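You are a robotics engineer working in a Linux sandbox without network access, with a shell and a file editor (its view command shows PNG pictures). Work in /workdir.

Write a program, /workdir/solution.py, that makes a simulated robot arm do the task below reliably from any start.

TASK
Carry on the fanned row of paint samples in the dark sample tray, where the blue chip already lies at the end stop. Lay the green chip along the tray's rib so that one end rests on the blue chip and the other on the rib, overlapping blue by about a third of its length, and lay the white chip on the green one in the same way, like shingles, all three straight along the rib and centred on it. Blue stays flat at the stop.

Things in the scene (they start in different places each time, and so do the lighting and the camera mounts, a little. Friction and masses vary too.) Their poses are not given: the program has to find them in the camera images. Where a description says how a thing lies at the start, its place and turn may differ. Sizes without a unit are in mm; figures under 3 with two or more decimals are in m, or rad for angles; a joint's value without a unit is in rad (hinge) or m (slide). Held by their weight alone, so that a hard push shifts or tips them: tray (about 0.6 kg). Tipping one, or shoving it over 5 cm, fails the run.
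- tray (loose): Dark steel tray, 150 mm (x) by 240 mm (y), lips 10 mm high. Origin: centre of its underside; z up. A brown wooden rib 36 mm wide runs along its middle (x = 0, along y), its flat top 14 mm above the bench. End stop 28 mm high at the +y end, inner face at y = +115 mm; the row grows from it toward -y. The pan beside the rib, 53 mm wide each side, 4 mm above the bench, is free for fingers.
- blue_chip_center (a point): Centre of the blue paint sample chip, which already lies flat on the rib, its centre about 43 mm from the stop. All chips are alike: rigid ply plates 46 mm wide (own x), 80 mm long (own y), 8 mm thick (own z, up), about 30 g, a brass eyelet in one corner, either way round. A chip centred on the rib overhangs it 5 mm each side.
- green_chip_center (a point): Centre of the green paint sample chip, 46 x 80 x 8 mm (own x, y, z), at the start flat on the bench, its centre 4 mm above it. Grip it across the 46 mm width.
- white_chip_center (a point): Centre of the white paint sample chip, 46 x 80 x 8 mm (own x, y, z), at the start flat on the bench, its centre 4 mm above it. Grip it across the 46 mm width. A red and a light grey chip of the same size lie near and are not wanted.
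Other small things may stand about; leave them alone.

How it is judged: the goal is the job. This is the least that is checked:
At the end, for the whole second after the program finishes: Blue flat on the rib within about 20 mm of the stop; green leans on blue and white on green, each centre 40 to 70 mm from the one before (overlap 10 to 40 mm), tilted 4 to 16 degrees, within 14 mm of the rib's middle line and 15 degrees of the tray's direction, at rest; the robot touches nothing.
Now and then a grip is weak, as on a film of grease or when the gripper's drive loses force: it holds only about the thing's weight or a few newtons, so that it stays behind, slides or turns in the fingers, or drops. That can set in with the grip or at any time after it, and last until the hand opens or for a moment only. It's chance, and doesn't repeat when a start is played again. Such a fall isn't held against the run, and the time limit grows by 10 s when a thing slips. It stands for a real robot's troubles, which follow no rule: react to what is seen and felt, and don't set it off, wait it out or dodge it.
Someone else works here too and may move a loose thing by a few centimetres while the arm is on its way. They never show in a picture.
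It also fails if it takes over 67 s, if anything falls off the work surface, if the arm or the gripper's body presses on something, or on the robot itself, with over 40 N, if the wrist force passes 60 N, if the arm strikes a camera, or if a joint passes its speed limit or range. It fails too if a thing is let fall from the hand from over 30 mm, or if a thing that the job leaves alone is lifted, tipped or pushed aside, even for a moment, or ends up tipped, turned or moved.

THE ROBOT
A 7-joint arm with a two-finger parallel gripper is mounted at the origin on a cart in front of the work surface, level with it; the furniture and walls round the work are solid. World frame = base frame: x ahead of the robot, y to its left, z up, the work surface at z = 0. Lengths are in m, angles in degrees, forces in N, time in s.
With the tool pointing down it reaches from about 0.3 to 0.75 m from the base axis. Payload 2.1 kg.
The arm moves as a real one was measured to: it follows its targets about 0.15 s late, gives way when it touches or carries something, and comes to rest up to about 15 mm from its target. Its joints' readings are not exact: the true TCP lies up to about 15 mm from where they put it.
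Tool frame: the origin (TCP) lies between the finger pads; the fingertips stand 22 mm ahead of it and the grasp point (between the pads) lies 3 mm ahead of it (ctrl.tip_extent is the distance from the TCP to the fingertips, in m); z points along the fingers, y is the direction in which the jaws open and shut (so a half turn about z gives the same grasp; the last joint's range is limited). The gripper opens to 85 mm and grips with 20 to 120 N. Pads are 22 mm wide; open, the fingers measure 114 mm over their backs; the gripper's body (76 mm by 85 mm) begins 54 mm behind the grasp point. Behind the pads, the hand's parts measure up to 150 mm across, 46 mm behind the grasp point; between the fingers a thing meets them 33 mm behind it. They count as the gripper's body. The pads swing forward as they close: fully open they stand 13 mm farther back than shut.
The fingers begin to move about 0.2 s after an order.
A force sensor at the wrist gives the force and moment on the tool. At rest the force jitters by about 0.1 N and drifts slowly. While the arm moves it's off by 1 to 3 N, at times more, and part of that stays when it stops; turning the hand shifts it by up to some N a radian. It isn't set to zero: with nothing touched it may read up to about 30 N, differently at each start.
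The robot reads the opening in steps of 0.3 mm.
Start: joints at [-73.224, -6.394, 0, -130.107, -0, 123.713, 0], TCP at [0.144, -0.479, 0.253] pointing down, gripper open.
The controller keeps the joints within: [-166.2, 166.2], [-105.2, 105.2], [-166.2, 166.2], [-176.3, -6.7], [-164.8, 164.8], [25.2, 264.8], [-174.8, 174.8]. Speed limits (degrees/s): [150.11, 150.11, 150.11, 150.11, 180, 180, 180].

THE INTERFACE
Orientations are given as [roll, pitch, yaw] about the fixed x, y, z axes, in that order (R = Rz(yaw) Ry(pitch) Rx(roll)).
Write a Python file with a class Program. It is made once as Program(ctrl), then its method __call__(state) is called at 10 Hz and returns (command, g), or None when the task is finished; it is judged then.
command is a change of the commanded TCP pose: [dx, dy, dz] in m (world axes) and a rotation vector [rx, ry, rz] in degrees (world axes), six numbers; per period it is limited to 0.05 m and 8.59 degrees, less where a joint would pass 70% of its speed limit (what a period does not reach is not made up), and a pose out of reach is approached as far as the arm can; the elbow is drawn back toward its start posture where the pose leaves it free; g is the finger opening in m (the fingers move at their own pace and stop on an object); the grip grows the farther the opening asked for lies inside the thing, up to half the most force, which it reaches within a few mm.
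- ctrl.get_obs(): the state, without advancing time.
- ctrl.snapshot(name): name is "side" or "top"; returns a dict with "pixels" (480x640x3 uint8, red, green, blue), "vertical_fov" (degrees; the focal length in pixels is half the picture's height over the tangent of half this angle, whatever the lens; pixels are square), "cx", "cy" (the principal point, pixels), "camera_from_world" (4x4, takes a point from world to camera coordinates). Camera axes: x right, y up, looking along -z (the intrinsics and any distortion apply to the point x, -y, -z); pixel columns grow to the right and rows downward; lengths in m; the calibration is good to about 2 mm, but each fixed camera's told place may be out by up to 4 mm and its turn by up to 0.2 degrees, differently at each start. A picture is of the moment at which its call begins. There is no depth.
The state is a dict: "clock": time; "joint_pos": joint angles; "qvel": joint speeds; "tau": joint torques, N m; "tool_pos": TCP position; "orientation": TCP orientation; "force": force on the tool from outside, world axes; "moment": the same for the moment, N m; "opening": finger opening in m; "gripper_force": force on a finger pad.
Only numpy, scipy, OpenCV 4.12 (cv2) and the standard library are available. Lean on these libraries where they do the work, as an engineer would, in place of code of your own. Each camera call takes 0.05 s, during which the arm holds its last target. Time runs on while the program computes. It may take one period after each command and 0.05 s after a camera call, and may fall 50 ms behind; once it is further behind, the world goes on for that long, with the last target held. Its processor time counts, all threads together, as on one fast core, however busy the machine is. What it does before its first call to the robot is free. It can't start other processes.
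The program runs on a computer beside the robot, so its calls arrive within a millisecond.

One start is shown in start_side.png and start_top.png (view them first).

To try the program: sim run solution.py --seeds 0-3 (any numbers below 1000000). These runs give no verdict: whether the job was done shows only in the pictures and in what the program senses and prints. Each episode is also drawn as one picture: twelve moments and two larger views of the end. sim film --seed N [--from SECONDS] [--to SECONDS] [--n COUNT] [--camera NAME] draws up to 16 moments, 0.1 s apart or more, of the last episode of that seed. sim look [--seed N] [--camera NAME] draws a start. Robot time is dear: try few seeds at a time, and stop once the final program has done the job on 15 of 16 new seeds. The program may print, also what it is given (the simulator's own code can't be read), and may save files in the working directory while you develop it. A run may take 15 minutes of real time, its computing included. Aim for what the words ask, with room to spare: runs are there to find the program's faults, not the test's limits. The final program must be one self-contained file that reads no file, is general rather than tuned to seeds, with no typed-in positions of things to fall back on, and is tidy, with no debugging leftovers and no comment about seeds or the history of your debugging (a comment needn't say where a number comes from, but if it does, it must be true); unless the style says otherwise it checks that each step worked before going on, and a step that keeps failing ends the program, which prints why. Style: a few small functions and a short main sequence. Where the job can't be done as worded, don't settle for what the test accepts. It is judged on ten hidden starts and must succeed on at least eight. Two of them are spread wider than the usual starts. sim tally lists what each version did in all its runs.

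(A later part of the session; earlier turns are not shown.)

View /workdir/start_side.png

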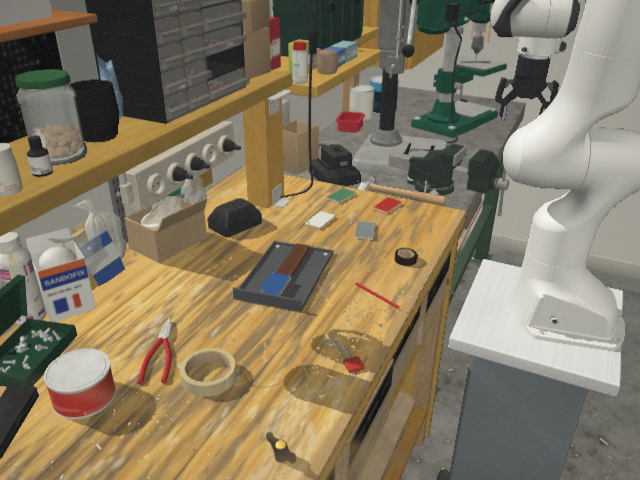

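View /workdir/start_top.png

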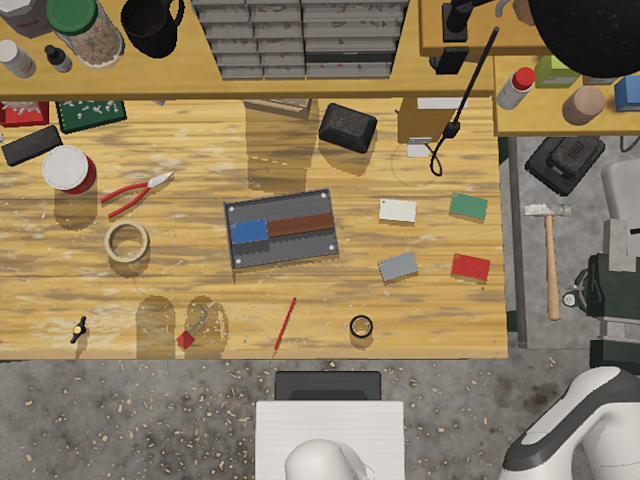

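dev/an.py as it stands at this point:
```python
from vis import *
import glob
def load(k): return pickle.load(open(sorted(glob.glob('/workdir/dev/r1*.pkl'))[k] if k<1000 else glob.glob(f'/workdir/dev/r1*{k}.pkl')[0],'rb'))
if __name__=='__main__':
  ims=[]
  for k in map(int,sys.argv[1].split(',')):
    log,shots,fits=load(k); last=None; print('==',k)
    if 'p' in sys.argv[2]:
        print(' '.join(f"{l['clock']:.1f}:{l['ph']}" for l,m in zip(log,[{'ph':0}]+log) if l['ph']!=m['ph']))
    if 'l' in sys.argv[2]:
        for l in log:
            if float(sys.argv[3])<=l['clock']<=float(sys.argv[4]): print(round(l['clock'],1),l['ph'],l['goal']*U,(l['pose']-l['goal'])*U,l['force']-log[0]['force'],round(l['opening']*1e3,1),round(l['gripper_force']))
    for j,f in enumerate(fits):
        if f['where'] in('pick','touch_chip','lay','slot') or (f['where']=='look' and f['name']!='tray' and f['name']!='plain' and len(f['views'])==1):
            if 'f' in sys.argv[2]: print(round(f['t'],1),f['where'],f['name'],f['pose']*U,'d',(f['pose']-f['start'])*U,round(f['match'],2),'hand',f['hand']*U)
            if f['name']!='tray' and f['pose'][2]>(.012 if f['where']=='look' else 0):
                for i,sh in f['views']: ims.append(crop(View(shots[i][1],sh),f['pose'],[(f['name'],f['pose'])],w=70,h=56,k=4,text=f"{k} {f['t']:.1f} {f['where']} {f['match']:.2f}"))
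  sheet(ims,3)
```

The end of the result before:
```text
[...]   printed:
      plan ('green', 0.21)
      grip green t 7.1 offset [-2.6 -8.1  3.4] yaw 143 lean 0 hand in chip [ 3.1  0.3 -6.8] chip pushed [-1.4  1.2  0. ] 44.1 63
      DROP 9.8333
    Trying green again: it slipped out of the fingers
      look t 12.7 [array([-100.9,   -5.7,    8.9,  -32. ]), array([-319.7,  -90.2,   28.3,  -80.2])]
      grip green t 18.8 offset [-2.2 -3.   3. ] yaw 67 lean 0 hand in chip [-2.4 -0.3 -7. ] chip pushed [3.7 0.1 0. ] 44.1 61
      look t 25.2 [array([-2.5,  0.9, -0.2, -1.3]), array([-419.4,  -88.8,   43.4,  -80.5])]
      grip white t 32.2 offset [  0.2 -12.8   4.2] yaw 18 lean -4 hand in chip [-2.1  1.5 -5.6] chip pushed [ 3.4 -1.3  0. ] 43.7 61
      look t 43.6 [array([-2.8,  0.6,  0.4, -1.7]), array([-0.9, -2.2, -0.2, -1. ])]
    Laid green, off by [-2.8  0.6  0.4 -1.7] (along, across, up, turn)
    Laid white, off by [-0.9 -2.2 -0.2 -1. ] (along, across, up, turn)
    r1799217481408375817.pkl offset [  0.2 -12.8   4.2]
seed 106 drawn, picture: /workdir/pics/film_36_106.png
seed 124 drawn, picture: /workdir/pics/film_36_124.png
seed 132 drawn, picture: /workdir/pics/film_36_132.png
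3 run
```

```bash
cd /workdir/dev; python3 an.py 10224055976,81408375817 pf | grep -v -e slot -e touch_chip\  ; cat > t9.py <<'E'
from an import *
for k in (10224055976,13757827155):
    log,_,_=load(k); v=np.array([abs(l['qvel'])/[150,150,150,150,180,180,180] for l in log]); i,j=np.unravel_index(v.argmax(),v.shape)
    print(j+1,v.max(),log[i]['clock'],log[i]['ph']); 
    for l in log[i-5:i+4]: print(round(l['clock'],2),l['ph'],l['goal']*U,l['qvel'])
E
python3 t9.py
```

```text
== 10224055976
0.0:pick/touch_chip/travel/move 2.0:pick/touch_chip/wait 2.2:pick/touch_chip/descend 3.7:pick/touch_chip/descend/wait 3.8:pick/move 4.4:pick/descend 6.3:pick/wait 6.9:pick/move 7.3:pick/wait 7.5:pick/move 8.0:lay/travel/move 9.8:park/wait 10.2:park/move 10.7:park/travel/move 12.1:park/wait 12.2:pick/touch_chip/travel/move 13.9:pick/touch_chip/wait 14.1:pick/touch_chip/descend 15.9:pick/touch_chip/descend/wait 16.0:pick/move 16.5:pick/descend 17.8:pick/wait 18.4:pick/move 18.9:pick/wait 19.1:pick/move 19.5:lay/travel/move 20.3:lay/wait 20.6:lay/move 20.7:lay/descend 22.7:lay/descend/wait 22.8:park/wait 23.3:park/move 23.8:park/travel/move 25.2:park/wait 25.3:pick/touch_chip/travel/move 28.3:pick/touch_chip/wait 28.5:pick/touch_chip/descend 30.0:pick/touch_chip/descend/wait 30.1:pick/move 30.6:pick/descend 32.8:pick/wait 33.4:pick/move 33.9:pick/wait 34.1:pick/move 34.6:lay/travel/move 37.6:lay/wait 37.9:lay/move 38.1:lay/descend 40.2:lay/descend/wait 40.3:lay/move 41.1:lay/descend 42.6:lay/descend/wait 42.7:park/wait 43.1:park/move 43.6:park/travel/move 45.0:park/wait 45.1:
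3.8 pick fingers [ 507.2 -308.3   10.4   -0.    -0.1  -71.2] d [4. 4. 0. 0. 0. 0.] 0 hand [ 503.2 -312.3   13.8   -0.    -0.1  -71.2]
12.2 look white [ 624.4 -264.8    8.     0.     0.   164.2] d [-0.2  0.1  0.   0.   0.  -0.1] 0.72 hand [297.    2.6 177.6   0.7   0.2 -88.1]
12.2 look green [493.4  85.5  21.7   0.    0.5 108.1] d [-0.1 -0.   0.   0.   0.  -0.3] 0.92 hand [297.    2.6 177.6   0.7   0.2 -88.1]
16.0 pick fingers [492.6  82.2  24.1   0.1  -0.7 -71.6] d [-1. -3.  0.  0.  0.  0.] 0 hand [493.3  79.5  27.2   0.1  -0.7 -71.6]
20.6 lay green [492.  166.   49.3   0.   -8.6 102.5] d [ 0.2 -0.7  0.   0.   0.   0. ] 0.82 hand [492.6 165.1  45.7   1.3   7.8 -77.5]
22.8 lay green [490.9 169.4  28.    0.   -8.6 102.7] d [-0.4  0.5  0.   0.   0.   0. ] 0.82 hand [492.  168.1  23.9   0.    8.7 -77.3]
25.3 look white [ 624.5 -264.7    8.     0.     0.   164.3] d [-0.1  0.1  0.   0.   0.   0.3] 0.72 hand [296.2   7.  177.6   1.3   1.  -88.2]
25.3 look green [490.5 168.4  27.9   0.   -7.2 101.4] d [-0.2 -0.   0.   0.   0.  -0.2] 0.91 hand [296.2   7.  177.6   1.3   1.  -88.2]
30.1 pick fingers [ 627.3 -267.4   12.5   -0.5  -20.1  -15.7] d [ 2. -1.  0.  0.  0.  0.] 0 hand [ 624.4 -269.    17.2   -0.5  -20.1  -15.7]
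37.9 lay white [511.4 115.1  49.6   0.   -8.6 101.3] d [ 2.4 -2.2  0.   0.   0.   0. ] 0.76 hand [507.4 115.3  47.7  -0.4 -30.3 101.3]
40.3 lay white [499.  121.8  28.    0.   -8.6 103.1] d [-3.9  6.6  0.   0.   0.   0. ] 0.83 hand [498.9 115.4  23.5  -0.1 -28.5 103.1]
42.7 lay white [501.4 117.8  28.    0.   -8.6 103.1] d [-0.7  1.5  0.   0.   0.   0. ] 0.8 hand [502.  110.   23.6   0.2 -28.9 103.1]
45.1 look white [504.4 116.6  26.9   0.   -7.6 102.2] d [-0.2 -0.1  0.   0.   0.  -0.4] 0.94 hand [294.5   6.1 179.5  -0.2  -2.5  92. ]
45.1 look green [490.7 169.6  28.    0.   -8.6 101.8] d [ 1.4  0.1  0.   0.   0.  -1.3] 0.61 hand [294.5   6.1 179.5  -0.2  -2.5  92. ]
== 81408375817
0.0:pick/touch_chip/travel/move 2.2:pick/touch_chip/wait 2.4:pick/touch_chip/descend 4.0:pick/touch_chip/descend/wait 4.1:pick/move 4.8:pick/descend 6.5:pick/wait 7.1:pick/move 7.5:pick/wait 7.7:pick/move 8.2:lay/travel/move 10.3:park/wait 10.7:park/move 11.2:park/travel/move 12.6:park/wait 12.7:pick/touch_chip/travel/move 14.4:pick/touch_chip/wait 14.6:pick/touch_chip/descend 16.3:pick/touch_chip/descend/wait 16.4:pick/move 17.0:pick/descend 18.2:pick/wait 18.8:pick/move 19.2:pick/wait 19.4:pick/move 19.8:lay/travel/move 20.7:lay/wait 21.0:lay/move 21.2:lay/descend 22.6:lay/descend/wait 22.7:park/wait 23.1:park/move 23.6:park/travel/move 25.1:park/wait 25.2:pick/touch_chip/travel/move 27.9:pick/touch_chip/wait 28.1:pick/touch_chip/descend 29.7:pick/touch_chip/descend/wait 29.8:pick/move 30.4:pick/descend 31.6:pick/wait 32.2:pick/move 32.7:pick/wait 32.9:pick/move 33.4:lay/travel/move 35.9:lay/wait 36.2:lay/move 36.5:lay/descend 38.3:lay/descend/wait 38.4:lay/move 39.1:lay/descend 41.1:lay/descend/wait 41.2:park/wait 41.6:park/move 42.1:park/travel/move 43.5:park/wait 43.6:
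4.1 pick fingers [ 549.4 -274.1   10.4   -0.    -0.1  -37.5] d [6. 6. 0. 0. 0. 0.] 0 hand [ 543.4 -280.1   13.8   -0.    -0.1  -37.5]
12.7 look white [ 623.8 -217.6    8.     0.     0.    18.5] d [-0.1 -0.1  0.   0.   0.  -0.1] 0.8 hand [294.3   5.5 177.    0.6  -1.7  89.5]
12.7 look green [484.1 139.8  21.7   0.    0.4  66.6] d [-0.4 -0.4  0.   0.   0.   0.4] 0.94 hand [294.3   5.5 177.    0.6  -1.7  89.5]
16.4 pick fingers [485.7 134.   24.1  -0.4   0.7  66.2] d [ 1. -5.  0.  0.  0.  0.] 0 hand [484.4 130.5  27.1  -0.4   0.7  66.2]
21.0 lay green [464.9 238.3  49.8   0.   -8.6  98.4] d [1.4 0.2 0.  0.  0.  0. ] 0.82 hand [462.8 235.5  46.2   0.   -8.5  98.4]
22.7 lay green [463.2 239.9  28.    0.   -8.6  98.6] d [-0.5  0.8  0.   0.   0.   0. ] 0.84 hand [461.6 236.3  23.4  -0.1  -8.7  98.6]
25.2 look white [ 623.7 -217.7    8.     0.     0.    18.3] d [-0.1 -0.1  0.   0.   0.  -0.3] 0.8 hand [296.3   6.8 178.2  -1.2  -1.   89.6]
25.2 look green [462.5 238.2  27.5   0.   -7.2  97.5] d [-0.1 -0.2  0.   0.   0.   0. ] 0.94 hand [296.3   6.8 178.2  -1.2  -1.   89.6]
29.8 pick fingers [ 624.  -207.5   10.8    0.3   -3.6   18.3] d [ 1. 10.  0.  0.  0.  0.] 0 hand [ 620.  -219.7   15.     0.3   -3.6   18.3]
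36.2 lay white [478.7 176.   50.3   0.   -8.6  98.3] d [ 4.9 -5.7  0.   0.   0.   0. ] 0.61 hand [478.5 170.9  47.8  -1.5 -12.6  98.3]
38.4 lay white [470.7 188.2  28.    0.   -8.6  98.8] d [-1.   2.2  0.   0.   0.   0. ] 0.68 hand [471.5 180.9  24.1   0.4 -12.9  98.8]
41.2 lay white [471.1 186.   28.    0.   -8.6  98.7] d [-0.3  0.3  0.   0.   0.   0. ] 0.69 hand [472.2 178.4  24.1   0.3 -12.8  98.7]
43.6 look white [474.  184.6  27.6   0.   -7.2  97.8] d [-0.1 -0.1  0.   0.   0.  -0. ] 0.73 hand [298.7   7.6 177.2  -1.1  -1.4  91.8]
43.6 look green [462.8 238.3  28.    0.   -8.6  97.2] d [-0.2 -2.9  0.   0.   0.  -1.7] 0.64 hand [298.7   7.6 177.2  -1.1  -1.4  91.8]
7 0.6947210630600812 26.9667 pick/touch_chip/travel/move
26.47 pick/touch_chip/travel/move [ 423.  -144.7  105.9    0.   -10.8  -49.8] [ -6.6  57.5 -19.9  25.2 -20.5  43.4 -61.7]
26.57 pick/touch_chip/travel/move [ 443.8 -166.5   94.8    0.   -12.5  -43.8] [ -5.4  58.8 -20.   27.9 -11.9  45.  -70.1]
26.67 pick/touch_chip/travel/move [ 463.7 -187.3   84.1    0.   -14.   -38. ] [ -4.2  58.3 -19.1  29.5  -0.4  45.5 -81.2]
26.77 pick/touch_chip/travel/move [ 482.2 -206.7   74.1    0.   -15.5  -32.6] [ -5.5  56.3 -14.3  30.4  14.7  43.8 -90.6]
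26.87 pick/touch_chip/travel/move [ 498.9 -224.2   65.2    0.   -16.8  -27.7] [ -12.4   53.     0.2   31.2   52.3   38.5 -115.8]
26.97 pick/touch_chip/travel/move [ 513.1 -239.1   57.6    0.   -17.9  -23.6] [ -22.6   47.4   15.1   32.1   69.6   29.  -125. ]
27.07 pick/touch_chip/travel/move [ 524.6 -251.2   51.4    0.   -18.8  -20.2] [ -45.4   41.6   40.8   33.4   65.3   20.2 -118.1]
27.17 pick/touch_chip/travel/move [ 533.1 -260.    46.8    0.   -19.5  -17.8] [-55.7  36.1  49.5  32.5  43.9  12.7 -95.8]
27.27 pick/touch_chip/travel/move [ 538.3 -265.5   44.1    0.   -19.9  -16.3] [-53.2  30.1  44.8  28.8  22.9   7.2 -71. ]
5 0.6620964490276262 13.5917 pick/touch_chip/travel/move
13.09 pick/touch_chip/travel/move [427.6  47.9 102.  -10.9  -2.9  76.3] [-0.  59.1 17.3 16.6  2.2 63.1 34.6]
13.19 pick/touch_chip/travel/move [452.3  56.1  88.5 -12.8  -3.4  74. ] [-2.8 66.3 19.3 22.6  0.  63.3 42.3]
13.29 pick/touch_chip/travel/move [474.4  63.6  76.4 -14.5  -3.8  71.8] [-16.3  69.1  23.6  27.3 -33.4  58.9  61.5]
13.39 pick/touch_chip/travel/move [492.9  69.8  66.3 -15.9  -4.2  70.1] [-24.4  67.4  19.1  30.8 -84.4  48.8  97.1]
13.49 pick/touch_chip/travel/move [506.8  74.4  58.7 -17.   -4.5  68.7] [ -14.7   58.1   -0.    32.4 -116.5   30.8  116.9]
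13.59 pick/touch_chip/travel/move [515.4  77.3  54.  -17.6  -4.7  67.9] [   0.6   46.1  -15.2   32.8 -119.2   17.2  118.9]
13.69 pick/touch_chip/travel/move [518.3  78.3  52.4 -17.9  -4.7  67.6] [ 23.5  34.9 -35.6  29.6 -89.6  10.4  92.9]
13.79 pick/touch_chip/wait [518.3  78.3  52.4 -17.9  -4.7  67.6] [ 30.8  24.5 -35.3  21.6 -47.7   6.4  54.7]
13.89 pick/touch_chip/wait [518.3  78.3  52.4 -17.9  -4.7  67.6] [ 22.8  13.2 -21.8  11.4 -14.8   3.2  21.5]
```

```bash
cd /workdir && cat -n solution.py
```

```bash
cd /workdir && sim tally; cat dev/rec.py
```

```text
     1	"""Lay the green and the white paint chip, like shingles, after the blue one in the sample tray.
     2	
     3	The top camera finds the things while the arm is parked. The arm hides its own work from above, so
     4	the side camera steers the fingers and the held chip, with heights taken from touch.
     5	
     6	A pose is [x, y, z, roll, pitch, yaw] in m and degrees, with its own z up and its own x along the
     7	thing's length. A chip's origin is the centre of its top face; the tray's x points at the end stop.
     8	The hand's origin is midway between the fingertips when they hold a chip; its jaws shut along y.
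     9	"""
    10	import itertools
    11	
    12	import cv2
    13	import numpy as np
    14	from scipy.ndimage import map_coordinates
    15	from scipy.optimize import minimize
    16	from scipy.spatial.transform import Rotation
    17	
    18	cv2.setNumThreads(1)
    19	
    20	LENGTH, WIDTH, THICK = 0.080, 0.046, 0.008
    21	RIB_TOP, STOP_FACE = 0.014, 0.115
    22	SLOPE = np.arcsin(THICK / (LENGTH * 2 / 3))                 # of a chip that overlaps by a third
    23	SPACING = THICK / np.sin(SLOPE) / np.cos(SLOPE)
    24	LAID_TOP = RIB_TOP + LENGTH / 2 * np.sin(SLOPE) + THICK
    25	RESTS_ON = {"green": "blue", "white": "green"}
    26	TOLERANCE = np.array([6, 4.5, 4, 5])                        # along, across, up (mm), turn (degrees)
    27	
    28	SHUT, SQUEEZE = 0.0, WIDTH - 0.012                          # finger openings
    29	OPEN, NARROW = WIDTH + 0.024, WIDTH + 0.012
    30	GRIPPED = (WIDTH - 0.005, WIDTH - 0.0006)                   # read when the pads press on one chip
    31	PAD_WIDTH, TIP_WIDTH = 0.022, 0.012                         # the tip's corners count as rounded
    32	TIP_REACH = 0.0196                                          # TCP to fingertips, holding a chip
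    33	SHUT_REACH = 0.022 - TIP_REACH                              # how much farther they reach when shut
    34	GRIP_DEPTH = 0.0068                                         # of the fingertips below a chip's top
    35	CARRY_HEIGHT = 0.045
    36	TRIM_GAIN = 0.3                                             # share of the tracking error per period
    37	TOUCH_FORCE = 2.5                                           # far more than a chip weighs
    38	PARK = np.array([0.285, 0.0, 0.18])                         # out of both cameras' way
    39	SHELVES = [(0.72, np.inf), (0.65, -0.30)]                   # fixed furniture: x > first, y < second
    40	SHELF_HEIGHT = 0.29
    41	WORK_AREA = [(0.27, 0.72), (-0.40, 0.45)]                   # the x and y ranges that are searched
    42	
    43	TRIES = 4                                                   # for each chip
    44	TIME_LIMIT, SLIP_TIME, CHIP_TIME = 67.0, 10.0, 17.0
    45	
    46	UP = np.array([0, 0, 1.0, 0, 0, 0])
    47	SLIDE, FLAT, FREE = [0, 1], [0, 1, 5], [0, 1, 2, 3, 4, 5]   # the pose entries that a fit may change
    48	
    49	
    50	class Retry(Exception):
    51	    """This try at a chip went wrong; look again and start it afresh."""
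    52	
    53	
    54	class Slip(Retry):
    55	    """The chip has left the fingers."""
    56	
    57	
    58	class Failure(Exception):
    59	    """The job cannot be finished."""
    60	
    61	
    62	# ---------------------------------------------------------------- geometry
    63	
    64	def rotation(pose):
    65	    return Rotation.from_euler("xyz", pose[3:], degrees=True)
    66	
    67	
    68	def to_world(pose, points):
    69	    return np.asarray(points) @ rotation(pose).as_matrix().T + pose[:3]
    70	
    71	
    72	def to_local(pose, other):
    73	    return (other[:3] - pose[:3]) @ rotation(pose).as_matrix()
    74	
    75	
    76	def moved(pose, local):
    77	    return np.r_[to_world(pose, local), pose[3:]]
    78	
    79	
    80	def pitched(pose, degrees):
    81	    return pose + [0, 0, 0, 0, degrees, 0]
    82	
    83	
    84	def half_turned(pose):
    85	    return pose * [1, 1, 1, -1, -1, 1] + [0, 0, 0, 0, 0, 180]
    86	
    87	
    88	def wrap(angle, period=360):
    89	    return (angle + period / 2) % period - period / 2
    90	
    91	
    92	def box(xs, ys, zs):
    93	    return np.array(list(itertools.product(xs, ys, zs)))
    94	
    95	
    96	def azimuth(pose):
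    97	    return np.degrees(np.arctan2(pose[1], pose[0]))
    98	
    99	
   100	def swung(shift, degrees):
   101	    """A shift of pose, turned about the vertical."""
   102	    return np.r_[Rotation.from_euler("z", degrees, degrees=True).apply(shift[:3]), shift[3:]]
   103	
   104	
   105	def twist(hand):
   106	    """The hand's yaw against the arm's direction: about the angle of the last joint."""
   107	    return hand[5] - azimuth(hand)
   108	
   109	
   110	def shelf_room(hand):
   111	    """The least distance from the shelves to the wrist and to the grip that sticks out of it."""
   112	    wrist, grip = to_world(hand, [[0, 0, SHELF_HEIGHT], [0.07, 0, SHELF_HEIGHT - 0.04]])
   113	    return min(np.hypot(max(x - p[0], 0), max(p[1] - y, 0)) - radius
   114	               for p, radius in ((wrist, 0.055), (grip, 0.025)) for x, y in SHELVES)
   115	
   116	
   117	def hand_pose_for(chip, leans, now):
   118	    """The hand pose and lean, either way round a chip, that clear the shelves, suit the last
   119	    joint and need the least leaning and turning."""
   120	    options = []
   121	    for turned, lean in itertools.product((chip, half_turned(chip)), leans):
   122	        hand = pitched(turned, lean)
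   123	        hand[5] += wrap(twist(hand)) - twist(hand)
   124	        cost = (abs(lean) + abs(twist(hand) - twist(now)) / 30 + 1000 * (abs(twist(hand)) > 155)
   125	                + 2000 * max(0.025 - shelf_room(hand), 0))
   126	        options.append((cost, hand, lean))
   127	    return min(options, key=lambda option: option[0])[1:]
   128	
   129	
   130	# ---------------------------------------------------------------- vision
   131	
   132	CHIP_FACE = [box((-LENGTH / 2, LENGTH / 2), (-WIDTH / 2, WIDTH / 2), (0,))]
   133	TRAY_BODY = [box((-0.12, 0.12), (-0.075, 0.075), (0, 0.010)),
   134	             box((STOP_FACE, 0.12), (-0.075, 0.075), (0, 0.028))]
   135	# Each thing's boxes, and how much each colour speaks for lying inside their outlines.
   136	# The colours of what may stand in front of the thing count for little.
   137	#                               wood red green blue black white
   138	MODELS = {"tray":  (TRAY_BODY, [-1,  1,  1,    1,   1,    0.5]),
   139	          "blue":  (CHIP_FACE, [-1, -1,  0,    1,  -0.2,  0]),
   140	          "green": (CHIP_FACE, [-1, -1,  1,   -1,  -0.2,  0]),
   141	          "white": (CHIP_FACE, [-1, -1, -1,   -1,  -0.5,  1]),
   142	          "plain": (CHIP_FACE, [-1, -1, -1,   -1,   1,    1])}
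   143	WOOD, BLACK = 0, 4
   144	# The shut fingertips as the side camera sees them, (blackness, box): grey pads between black backs.
   145	FINGERTIPS = [(0.45, box((-PAD_WIDTH / 2, PAD_WIDTH / 2), (-0.007, 0.007), (0.0015, 0.04))),
   146	              (1.0, box((-0.0075, 0.0075), (0.007, 0.0125), (0.0073, 0.04))),
   147	              (1.0, box((-0.0075, 0.0075), (-0.0125, -0.007), (0.0073, 0.04)))]
   148	
   149	
   150	def colour_shares(pixels):
   151	    """Sort pixels by hue. Colourless ones lie between black and white, against their surroundings."""
   152	    r, g, b = cv2.split(pixels.astype(np.float32))
   153	    level = np.maximum(np.maximum(r, g), b) + 20
   154	    greenness = (g - 0.65 * r - 0.35 * b) / level           # blind to grey and to the bench's glare
   155	    red = (greenness < -0.12) & (r - b > 0.2 * level)
   156	    wood = (r - b > 0.1 * r + 28) & ~red
   157	    blue = (b - r > 0.17 * level) & (b > g)
   158	    green = (greenness > 0.1) & (g > r) & ~wood & ~blue
   159	    plain = ~(wood | red | green | blue)
   160	    around = np.maximum(cv2.medianBlur(np.ascontiguousarray(pixels[..., 2]), 61), 70)
   161	    pale = np.clip((b / around - 0.5) / 1.6, 0, 1)
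   162	    return np.stack([wood, red, green, blue, plain * (1 - pale), plain * pale], axis=-1)
   163	
   164	
   165	class View:
   166	    """One picture. `shift` corrects the camera's told place: it is added to every world point."""
   167	
   168	    def __init__(self, shot, shift=0.0):
   169	        self.pixels, self.shift = shot["pixels"], shift
   170	        self.shares = colour_shares(self.pixels)
   171	        focal = len(self.pixels) / 2 / np.tan(np.radians(shot["vertical_fov"]) / 2)
   172	        lens = np.array([[focal, 0, -shot["cx"]], [0, -focal, -shot["cy"]], [0, 0, -1]])
   173	        self.matrix = lens @ np.asarray(shot["camera_from_world"])[:3]
   174	
   175	    def project(self, points):
   176	        uvw = (points + self.shift) @ self.matrix[:, :3].T + self.matrix[:, 3]
   177	        return uvw[..., :2] / uvw[..., 2:]
   178	
   179	    def sample(self, image, pose, xs, ys):
   180	        """The values of `image` on a grid in the plane of `pose`."""
   181	        grid = np.stack(np.broadcast_arrays(xs[:, None], ys, 0), axis=-1)
   182	        return cv2.remap(image, np.float32(self.project(to_world(pose, grid))), None, cv2.INTER_LINEAR)
   183	
   184	    def draw(self, pose, parts):
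   185	        """A picture of (shade, box) parts at `pose`, painted in order on black."""
   186	        image = np.zeros(np.multiply(self.pixels.shape[:2], 5), np.uint8)
   187	        for shade, corners in parts:
   188	            outline = np.int32(5 * (self.project(to_world(pose, corners)) + 0.5))
   189	            cv2.fillConvexPoly(image, cv2.convexHull(outline), 255 * shade)
   190	        return np.float32(cv2.resize(image, None, fx=0.2, fy=0.2, interpolation=cv2.INTER_AREA)) / 255
   191	
   192	    def evidence(self, name):
   193	        return self.shares @ np.float32(MODELS[name][1])
   194	
   195	    def scorer(self, name, pose):
   196	        """A function of poses near `pose`: the evidence inside the thing's outline (summed round
   197	        the outline, by Green's theorem), as a share of the outline's area at `pose`."""
   198	        sums = cv2.GaussianBlur(self.evidence(name), None, 0.6).cumsum(axis=1)
   199	        sums -= sums[:, [int(np.clip(self.project(pose[:3])[0], 0, sums.shape[1] - 1))]]
   200	        edges, area = [], 0
   201	        for corners in MODELS[name][0]:
   202	            uv = np.float32(self.project(to_world(pose, corners)))
   203	            hull = cv2.convexHull(uv, returnPoints=False).ravel()
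   204	            edges.extend(np.linspace(corners[hull], corners[np.roll(hull, -1)], 60, axis=1))
   205	            area += cv2.contourArea(uv[hull])
   206	        edges = np.array(edges)
   207	
   208	        def score(candidate):
   209	            uv = self.project(to_world(candidate, edges))
   210	            middle = (uv[:, 1:] + uv[:, :-1]) / 2
   211	            left = map_coordinates(sums, [middle[..., 1], middle[..., 0] - 0.5], order=1)
   212	            return (left * np.diff(uv[..., 1])).sum() / area
   213	        return score
   214	
   215	
   216	def maximise(score, start, free):
   217	    """Climb `score` over the `free` entries of a pose; returns the pose and its score."""
   218	    steps = np.diag([0.004] * 3 + [4.0] * 3)[free]
   219	    simplex = np.vstack([np.zeros(len(free)), np.eye(len(free))])
   220	    best = minimize(lambda x: -score(start + x @ steps), simplex[0], method="Nelder-Mead",
   221	                    options={"initial_simplex": simplex, "xatol": 0.04, "fatol": 1e-3})
   222	    return start + best.x @ steps, -best.fun
   223	
   224	
   225	def fit(views, name, pose, free):
   226	    """Refine a thing's pose in one or more views; returns it and a match of at most 1."""
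   227	    scorers = [view.scorer(name, pose) for view in views]
   228	    return maximise(lambda p: sum(score(p) for score in scorers) / len(scorers), pose, free)
   229	
   230	
   231	def search(top, name, height, avoid=None):
   232	    """Slide and turn a thing's outline over the whole bench in the top view; returns as `fit`."""
   233	    half = MODELS[name][0][0].max(axis=0)
   234	    cell = half[1] / 8
   235	    xs, ys = (np.arange(low - 18 * cell, high + 18 * cell, cell) for low, high in WORK_AREA)
   236	    mask = top.sample(np.maximum(top.evidence(name), 0), height * UP, xs, ys)
   237	    if avoid is not None:
   238	        mask[np.hypot(xs[:, None] - avoid[0], ys - avoid[1]) < WIDTH * 0.6] = 0
   239	    dx, dy = np.mgrid[-18:19, -18:19] * cell
   240	    found = []
   241	    for yaw in range(0, 180, 10):
   242	        c, s = np.cos(np.radians(yaw)), np.sin(np.radians(yaw))
   243	        outside = np.maximum(abs(c * dx + s * dy) - half[0], abs(c * dy - s * dx) - half[1])
   244	        inside, rim = outside <= 0, (outside > 0) & (outside < 2.5 * cell)
   245	        match = cv2.matchTemplate(mask, np.float32(inside / inside.sum() - rim / rim.sum()), cv2.TM_CCORR)
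   246	        _, peak, _, (j, i) = cv2.minMaxLoc(match)
   247	        found.append((peak, xs[i + 18], ys[j + 18], height, 0, 0, yaw))
   248	    return fit([top], name, np.array(max(found)[1:]), FLAT)
   249	
   250	
   251	def locate(top, name, height, avoid=None):
   252	    pose, match = search(top, name, height, avoid)
   253	    if match < 0.3:
   254	        raise Failure(f"cannot find the {name} one")
   255	    return pose
   256	
   257	
   258	def whiteness(top, chip):
   259	    """A chip's brightness against the bench just across its edges, which shares its shadows."""
   260	    ratios, steps = [], np.array([-0.004, 0.004, 0.006, 0.008, 0.010])
   261	    for quarter in range(4):
   262	        reach, span = np.roll([LENGTH / 2, WIDTH / 2], quarter)
   263	        edge = np.arange(0.004 - span, span - 0.003, 0.002)
   264	        red = top.sample(top.pixels, chip + [0, 0, 0, 0, 0, 90 * quarter], reach + steps, edge)[..., 0]
   265	        ratios.extend(red[0] / np.maximum(red[1:].max(axis=0), 1))
   266	    return np.median(ratios)
   267	
   268	
   269	def fingertip_shift(side, hand, chip):
   270	    """How far the shut fingertips, which touch `chip`, stand in x and y from the pose `hand`.
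   271	    They are matched only against the chip and the bench: the tray is as dark as they are."""
   272	    far_first = sorted(FINGERTIPS, key=lambda part: -side.matrix[2, :3] @ to_world(hand, part[1].mean(0)))
   273	    known = np.maximum(side.draw(chip, [(1.0, CHIP_FACE[0] * 0.95)]), side.shares[..., WOOD])
   274	    plane, reach = hand * [1, 1, 1, 0, 0, 0], 25            # the grid and the reach are in mm
   275	    xs, ys = np.arange(-25 - reach, 45 + reach) / 1000, np.arange(-75 - reach, 25 + reach) / 1000
   276	    drawn, known, black = (side.sample(image, plane, xs, ys)
   277	                           for image in (side.draw(hand, far_first), known, side.shares[..., BLACK] ** 2))
   278	    drawn = drawn[reach:-reach, reach:-reach]
   279	    misfit = (cv2.matchTemplate(known, drawn ** 2, cv2.TM_CCORR)
   280	              - 2 * cv2.matchTemplate(known * black, drawn, cv2.TM_CCORR))
< truncated lines 281-290 >
... "plain", THICK)
   291	        pair = one, locate(top, "plain", THICK, avoid=one)
   292	        self.grey, self.poses["white"] = sorted(pair, key=lambda chip: whiteness(top, chip))
   293	        self.find_row(top)
   294	        scorers = [(side.scorer(name, pose), pose) for name, pose in self.poses.items()]
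   295	        self.side_shift = side.shift = maximise(
   296	            lambda shift: sum(score(pose + shift) for score, pose in scorers) - 200 * shift[2] ** 2,
   297	            np.zeros(6), [0, 1, 2])[0][:3]
   298	        self.tray_from_side = fit([side], "tray", self.poses["tray"], FLAT)[0]
   299	
   300	    def side_view(self):
   301	        return View(self.ctrl.snapshot("side"), self.side_shift)
   302	
   303	    def find_row(self, top):
   304	        tray, blue = locate(top, "tray", 0), locate(top, "blue", RIB_TOP + THICK)
   305	        self.poses.update(tray=tray if to_local(tray, blue)[0] > 0 else half_turned(tray),
   306	                          blue=blue, green=locate(top, "green", THICK))
   307	
   308	    def look(self):
   309	        """Find everything afresh, however it now lies; the arm must be parked."""
   310	        top, side = views = View(self.ctrl.snapshot("top")), self.side_view()
   311	        self.find_row(top)
   312	        self.tray_from_side = fit([side], "tray", self.poses["tray"], FLAT)[0]
   313	        self.grey = fit([top], "plain", self.grey, FLAT)[0]
   314	        # White stands out on the tray by its brightness, and in a shadow by its lack of colour.
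   315	        guesses = [search(top, model, THICK, self.grey)[0] for model in ("white", "plain")]
   316	        for name, starts in (("white", guesses), ("green", [self.poses["green"]])):
   317	            chip, match = max((fit(views, name, start, [0, 1, 2, 5]) for start in starts),
   318	                              key=lambda found: found[1])
   319	            if match < 0:
   320	                raise Failure(f"cannot find the {name} one")
   321	            if chip[2] < THICK + 0.003:
   322	                chip[2] = THICK
   323	            elif name == "green" and self.white_covers(chip):
   324	                chip = self.slot("green")
   325	            else:
   326	                chip = fit(views, name, fit(views, name, chip, FREE)[0], FREE)[0]
   327	                chip[3] *= abs(chip[3]) > 8                 # a smaller roll cannot be told from none
   328	            self.poses[name] = fit([top], name, chip, FLAT)[0]
   329	
   330	    def white_covers(self, green):
   331	        white = self.poses["white"]
   332	        return white[2] > THICK and np.all(abs(to_local(green, white)) < [LENGTH - 0.005, WIDTH, 0.02])
   333	
   334	    def slot(self, name, side=None):
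   335	        """Where a chip belongs; given a newer side view, after any move of the tray since."""
   336	        tray = self.poses["tray"]
   337	        along = to_local(tray, self.poses[RESTS_ON[name]])[0] - SPACING
   338	        if side is not None:
   339	            change = fit([side], "tray", self.tray_from_side, FLAT)[0] - self.tray_from_side
   340	            if np.linalg.norm(change[:2]) > 0.005 or abs(change[5]) > 2:
   341	                tray = tray + change
   342	        return pitched(moved(tray, [along, 0, LAID_TOP]), -np.degrees(SLOPE))
   343	
   344	    def misfit(self, name):
   345	        """A chip's error along the rib, across it and in height (mm) and in turn (degrees)."""
   346	        chip, goal = self.poses[name], self.slot(name)
   347	        return np.r_[1000 * to_local(goal, chip), wrap(chip[5] - goal[5], 180)]
   348	
   349	    def is_laid(self, name, leeway):
   350	        return np.all(abs(self.misfit(name)) < leeway * TOLERANCE)
   351	
   352	
   353	# ---------------------------------------------------------------- motion
   354	
   355	class Arm:
   356	    """Hand motions in the frame of the joint readings, as generators of one command a period."""
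   357	
   358	    def __init__(self, state):
   359	        self.read(state)
   360	        self.path = [self.pose] * 3                         # the latest poses asked for, newest last
   361	        self.sent = self.pose
   362	        self.trim = np.zeros(6)                             # makes up for joint friction and sag
   363	        self.grip, self.holding = SHUT, False
   364	
   365	    def read(self, state):
   366	        self.state = state
   367	        tcp = np.r_[state["tool_pos"], wrap(np.asarray(state["orientation"]) - [180, 0, 0])]
   368	        self.pose = moved(tcp, [0, 0, -TIP_REACH])
   369	
   370	    @property
   371	    def goal(self):
   372	        return self.path[-1]
   373	
   374	    def error(self):
   375	        """How far the hand is from where its usual lag would put it."""
   376	        return wrap(0.6 * self.path[-2] + 0.4 * self.path[-3] - self.pose)
   377	
   378	    def step(self, pose, trimming=False):
   379	        if self.holding and self.state["opening"] < GRIPPED[0]:
   380	            raise Slip("it slipped out of the fingers")
   381	        self.trim += trimming * TRIM_GAIN * self.error()
   382	        self.path = self.path[1:] + [pose]
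   383	        old, self.sent = self.sent, pose + self.trim
   384	        shift = to_world(self.sent, [0, 0, TIP_REACH]) - to_world(old, [0, 0, TIP_REACH])
   385	        turn = (rotation(self.sent) * rotation(old).inv()).as_rotvec(degrees=True)
   386	        yield np.r_[shift, turn], self.grip
   387	
   388	    def wait(self, periods):
   389	        for _ in range(periods):
   390	            yield from self.step(self.goal)
   391	
   392	    def move(self, pose):
   393	        start, change = self.goal, pose - self.goal
   394	        distance, angle = np.linalg.norm(change[:3]), max(*abs(change[3:]), abs(twist(pose) - twist(start)))
   395	        periods = int(10 * max(distance / 0.25, np.sqrt(distance / 0.15), angle / 55)) + 1
   396	        for i in range(1, periods + 1):
   397	            yield from self.step(start + change * (1 - np.cos(np.pi * i / periods)) / 2)
   398	
   399	    def travel(self, pose):
   400	        """Move there, doing the turning and the sideways part well clear of the shelves."""
   401	        for end in (self.goal, pose):
   402	            if end[0] > 0.59:
   403	                yield from self.move(np.r_[0.54, end[1:]])
   404	        yield from self.move(pose)
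   405	
   406	    def descend(self, lowest, careful_below=-np.inf):
   407	        """Go down slowly to the height `lowest`, or until something is felt, which returns True.
   408	        Under `careful_below`, pause while the hand is off its line."""
   409	        forces, pauses, arrived = [self.state["force"][2]] * 3, 0, 0
   410	        while arrived < 3:
   411	            drop = np.clip(self.goal[2] - lowest, 0, 0.002)
   412	            arrived += drop < 1e-6
   413	            if self.goal[2] < careful_below and np.linalg.norm(self.error()[:2]) > 0.002 and pauses < 10:
   414	                drop, pauses = 0, pauses + 1
   415	            yield from self.step(self.goal - drop * UP, trimming=True)
   416	            free = np.median(forces[-8:])
   417	            if self.state["force"][2] - free > TOUCH_FORCE:
   418	                self.path = [self.goal + (self.pose - self.goal) * UP] * 3
   419	                yield from self.wait(1)
   420	                if self.state["force"][2] - free > TOUCH_FORCE / 2:
   421	                    return True
   422	            forces.append(self.state["force"][2])
   423	        return False
   424	
   425	
   426	# ---------------------------------------------------------------- the job
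   427	
   428	class Program:
   429	    def __init__(self, ctrl):
   430	        self.ctrl, self.scene = ctrl, None
   431	        self.arm = Arm(ctrl.get_obs())
   432	        self.offset = np.zeros(6)                           # cameras' frame to arm's; turns with the arm
   433	        self.deadline = TIME_LIMIT
   434	        self.steps = self.run()
   435	
   436	    def __call__(self, state):
   437	        self.arm.read(state)
   438	        try:
   439	            return next(self.steps, None)
   440	        except Failure as why:
   441	            print("Stopped:", why)
   442	            return None
   443	
   444	    def run(self):
   445	        self.scene = Scene(self.ctrl)
   446	        tries = dict.fromkeys(RESTS_ON, 0)
   447	        while name := self.next_chip():
   448	            tries[name] += 1
   449	            if tries[name] > TRIES or self.time_left() < CHIP_TIME - 3:
   450	                raise Failure(f"{name} is not in place, and the tries or the time have run out")
   451	            try:
   452	                lean = yield from self.pick(name)
   453	                yield from self.lay(name, lean)
   454	            except Retry as why:
   455	                print(f"Trying {name} again: {why}")
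   456	                if isinstance(why, Slip):
   457	                    self.deadline = TIME_LIMIT + SLIP_TIME
   458	            yield from self.park()
   459	            self.scene.look()
   460	        for name in RESTS_ON:
   461	            print(f"Laid {name}, off by {self.scene.misfit(name).round(1)} (along, across, up, turn)")
   462	
   463	    def time_left(self):
   464	        return self.deadline - self.arm.state["clock"]
   465	
   466	    def next_chip(self):
   467	        """The first chip that is not in place. A small error is mended only if that is safe."""
   468	        scene = self.scene
   469	        if STOP_FACE - to_local(scene.poses["tray"], scene.poses["blue"])[0] > LENGTH / 2 + 0.015:
   470	            raise Failure("blue has left the stop")
   471	        covered = scene.white_covers(scene.poses["green"])
   472	        for name, chips_left in (("green", 2), ("white", 1)):
   473	            stuck = name == "green" and covered
   474	            if not scene.is_laid(name, 2 if stuck or self.time_left() < chips_left * CHIP_TIME + 6 else 1):
   475	                if stuck:
   476	                    raise Failure("green is out of place under white")
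   477	                return name
   478	        return None
   479	
   480	    def at_carry_height(self, hand):
   481	        return np.r_[hand[:2], CARRY_HEIGHT + self.offset[2], hand[3:]]
   482	
   483	    def touch_chip(self, name, hand, corner):
   484	        """Touch a chip with the shut fingertips, whose `corner` hangs that much lower, and look
   485	        from the side. Returns the chip's pose and the offset to the arm's frame at this place."""
   486	        arm, chip = self.arm, self.scene.poses[name]
   487	        arm.grip = SHUT
   488	        yield from arm.travel(hand + 0.032 * UP)
   489	        yield from arm.wait(2)
   490	        if not (yield from arm.descend(hand[2] - 0.03)):
   491	            raise Retry("nothing was felt")
   492	        side = self.scene.side_view()
   493	        seen = fit([side], name, chip, FLAT)[0]
   494	        if np.linalg.norm(seen[:2] - chip[:2]) > 0.010 or abs(seen[5] - chip[5]) > 12:
   495	            raise Retry("it no longer lies where it did")
   496	        offset = swung(self.offset, azimuth(chip))
   497	        offset[2] = arm.pose[2] - chip[2] - corner - SHUT_REACH
   498	        offset[:2] -= fingertip_shift(side, arm.pose - offset, seen)
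   499	        return (chip + seen) / 2, offset
   500	
   501	    def pick(self, name):
   502	        """Grip a chip across its width and lift it; returns the hand's lean against the chip."""
   503	        arm, chip = self.arm, self.scene.poses[name]
   504	        hand, lean = hand_pose_for(chip + swung(self.offset, azimuth(chip)), range(-20, 21, 4), arm.goal)
   505	        corner = TIP_WIDTH / 2 * abs(np.sin(np.radians(lean)))
   506	        chip, offset = yield from self.touch_chip(name, hand, corner)
   507	        hand[:3] = to_world(chip, [0, 0, corner - GRIP_DEPTH]) + offset[:3]
   508	
   509	        yield from arm.move(arm.goal + 0.008 * UP)
   510	        arm.grip = NARROW if chip[3] else OPEN              # a rolled chip may lie close to a lip
   511	        yield from arm.move(np.r_[hand[:2], arm.goal[2:]])
   512	        unloaded = arm.state["force"][2]
   513	        if (yield from arm.descend(hand[2], careful_below=hand[2] + 0.006)):
   514	            raise Retry("a finger landed on something")
   515	        arm.grip = SQUEEZE
   516	        yield from arm.wait(6)
   517	        if not GRIPPED[0] < arm.state["opening"] < GRIPPED[1]:
   518	            raise Retry("the fingers did not shut firmly on its width")
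   519	
   520	        arm.holding, self.offset = True, swung(offset, -azimuth(chip))
   521	        yield from arm.move(hand + 0.016 * UP)
   522	        yield from arm.wait(2)
   523	        if unloaded - arm.state["force"][2] > TOUCH_FORCE:
   524	            yield from arm.move(hand)
   525	            raise Retry("something heavy came up with it")
   526	        yield from arm.move(self.at_carry_height(hand))
   527	        return lean
   528	
   529	    def lay(self, name, lean):
   530	        """Carry the held chip to its slot, steer it in by the side camera and set it down."""
   531	        arm, scene = self.arm, self.scene
   532	        goal = scene.slot(name)
   533	        offset = swung(self.offset, azimuth(goal))
   534	        hand, _ = hand_pose_for(moved(goal, [0, 0, -GRIP_DEPTH]) + offset, [lean], arm.goal)
   535	        yield from arm.travel(self.at_carry_height(hand))
   536	        yield from arm.wait(3)
   537	
   538	        for touching in (False, True, True):
   539	            side = scene.side_view()
   540	            expected = goal + wrap(arm.pose - hand) * [1, 1, not touching, 0, 0, 1]
   541	            seen, match = fit([side], name, expected, SLIDE)
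   542	            if match < 0:
   543	                seen = expected
   544	            goal = scene.slot(name, side)
   545	            if touching and np.all(abs(to_local(goal, seen)[:2]) < [0.003, 0.002]):
   546	                break
   547	            hand[[0, 1, 2, 5]] = (arm.pose + wrap(goal - seen))[[0, 1, 2, 5]]
   548	            if touching:
   549	                yield from arm.move(arm.goal + 0.018 * UP)
   550	            yield from arm.move(np.r_[hand[:2], arm.goal[2], hand[3:]])
   551	            if not (yield from arm.descend(hand[2] - 0.02, careful_below=hand[2] + 0.006)):
   552	                raise Retry("the row was not felt under it")
   553	
   554	    def park(self):
   555	        """Let go, rise and get out of the cameras' way."""
   556	        arm = self.arm
   557	        arm.holding = False
   558	        if arm.grip == SQUEEZE:
   559	            arm.grip = OPEN
   560	            yield from arm.wait(4)
   561	        yield from arm.move(arm.goal + 0.035 * UP)
   562	        yield from arm.travel(np.r_[PARK, 0, 0, np.copysign(90, twist(arm.goal))])
   563	        yield from arm.wait(1)
```

```text
version 1, dev/probe.py: 12 runs, on seeds 0-11; peak wrist force 0 N, highest fall 0 mm, largest shift of a thing to be left alone 0 mm
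version 2, dev/exp1.py: 1 runs, on seeds 0; peak wrist force 9 N, highest fall 1 mm, largest shift of a thing to be left alone 0 mm
version 3, dev/rec.py: 2 runs, on seeds 0-1; peak wrist force 12 N, highest fall 0 mm, largest shift of a thing to be left alone 0 mm
version 4, dev/rec.py: 3 runs, on seeds 0-2; peak wrist force 25 N, highest fall 3 mm, largest shift of a thing to be left alone 10 mm
version 5, dev/cal.py: 3 runs, on seeds 101,109,130; peak wrist force 16 N, highest fall 0 mm, largest shift of a thing to be left alone 0 mm
version 6, dev/rec.py: 4 runs, on seeds 0-1,106,126; peak wrist force 11 N, highest fall 0 mm, largest shift of a thing to be left alone 0 mm
version 7, dev/drop.py: 11 runs, on seeds 106,111,117,122,124-125,128,131-132,137; peak wrist force 15 N, highest fall 19 mm, largest shift of a thing to be left alone 98 mm
The program as it stands hasn't run.
"""Development wrapper: records states, pictures and fits."""
import sys,pickle,os,time
sys.path.insert(0,'/workdir')
import numpy as np, solution as S
class Ctrl:
    def __init__(s,c,p): s.c=c; s.p=p
    def get_obs(s): return s.c.get_obs()
    def snapshot(s,n):
        d=s.c.snapshot(n); d['_i']=len(s.p.shots); s.p.shots.append((n,d)); return d
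class Program(S.Program):
    def __init__(s,c):
        s.shots=[]; s.log=[]; s.fits=[]
        super().__init__(Ctrl(c,s))
        if not hasattr(S,'_fit'): S._fit=S.fit; S._vi=S.View.__init__
        def vi(v,shot,*a): S._vi(v,shot,*a); v.i=shot['_i']
        def fit(views,name,pose,free):
            r=S._fit(views,name,pose,free); s.fits.append(dict(t=s.arm.state['clock'],views=[(v.i,v.shift) for v in views],name=name,start=pose,free=free,pose=r[0],match=r[1],where=sys._getframe(1).f_code.co_name,hand=s.arm.pose,offset=s.offset.copy())); return r
        if not hasattr(S,'_fs'): S._fs=S.fingertip_shift
        def fs(v,h,c):
            r=S._fs(v,h,c); p=h+[*r,0,0,0,0]; s.fits.append(dict(t=s.arm.state['clock'],views=[(v.i,v.shift)],name='fingers',start=h,pose=p,match=0,where='pick',hand=s.arm.pose)); return r
        S.fingertip_shift=fs
        S.fit=fit; S.View.__init__=vi
    def next_chip(s):
        r=super().next_chip()
        if s.arm.state['clock']>1: print('  look t',round(s.arm.state['clock'],1),[s.scene.misfit(n).round(1) for n in S.RESTS_ON])
        return r
    def hook(s,st,r): return r
    def __call__(s,st):
        try: r=s.hook(st,super().__call__(st))
        except Exception: s.save(); raise
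        g=s.steps; ph=[]
        while g is not None and g.gi_frame is not None: ph.append(g.gi_code.co_name); g=g.gi_yieldfrom
        if s.arm.holding and not getattr(s,'was',0):
            nm=s.steps.gi_frame.f_locals['name']; c=s.scene.poses[nm]; h=s.arm.pose
            seen=S.fit([s.scene.side_view()],nm,np.r_[c[:5],c[5]+S.wrap(h[5]-c[5],180)],S.SLIDE)[0]
            print('  grip',nm,'t',round(st['clock'],1),'offset',(s.offset[:3]*1e3).round(1),'yaw',round(c[5]),'lean',round(h[4]),'hand in chip',(S.to_local(seen,h-S.swung(s.offset,S.azimuth(c)))*1e3).round(1),'chip pushed',(S.to_local(c,seen)*1e3).round(1),round(st['opening']*1e3,1),round(st['gripper_force']))
        s.was=s.arm.holding
        s.log.append(dict(st,pose=s.arm.pose,goal=s.arm.goal,trim=s.arm.trim.copy(),ph='/'.join(ph[1:-1]),g=s.arm.grip))
        if r is None or st['clock']>66.5: s.save()
        return r
    def save(s):
        if not hasattr(s,'f'):
            s.f='/workdir/dev/r%d.pkl'%time.time_ns(); print(s.f[13:], 'offset',(s.offset[:3]*1e3).round(1))
        pickle.dump((s.log,s.shots,s.fits),open(s.f,'wb'))
```

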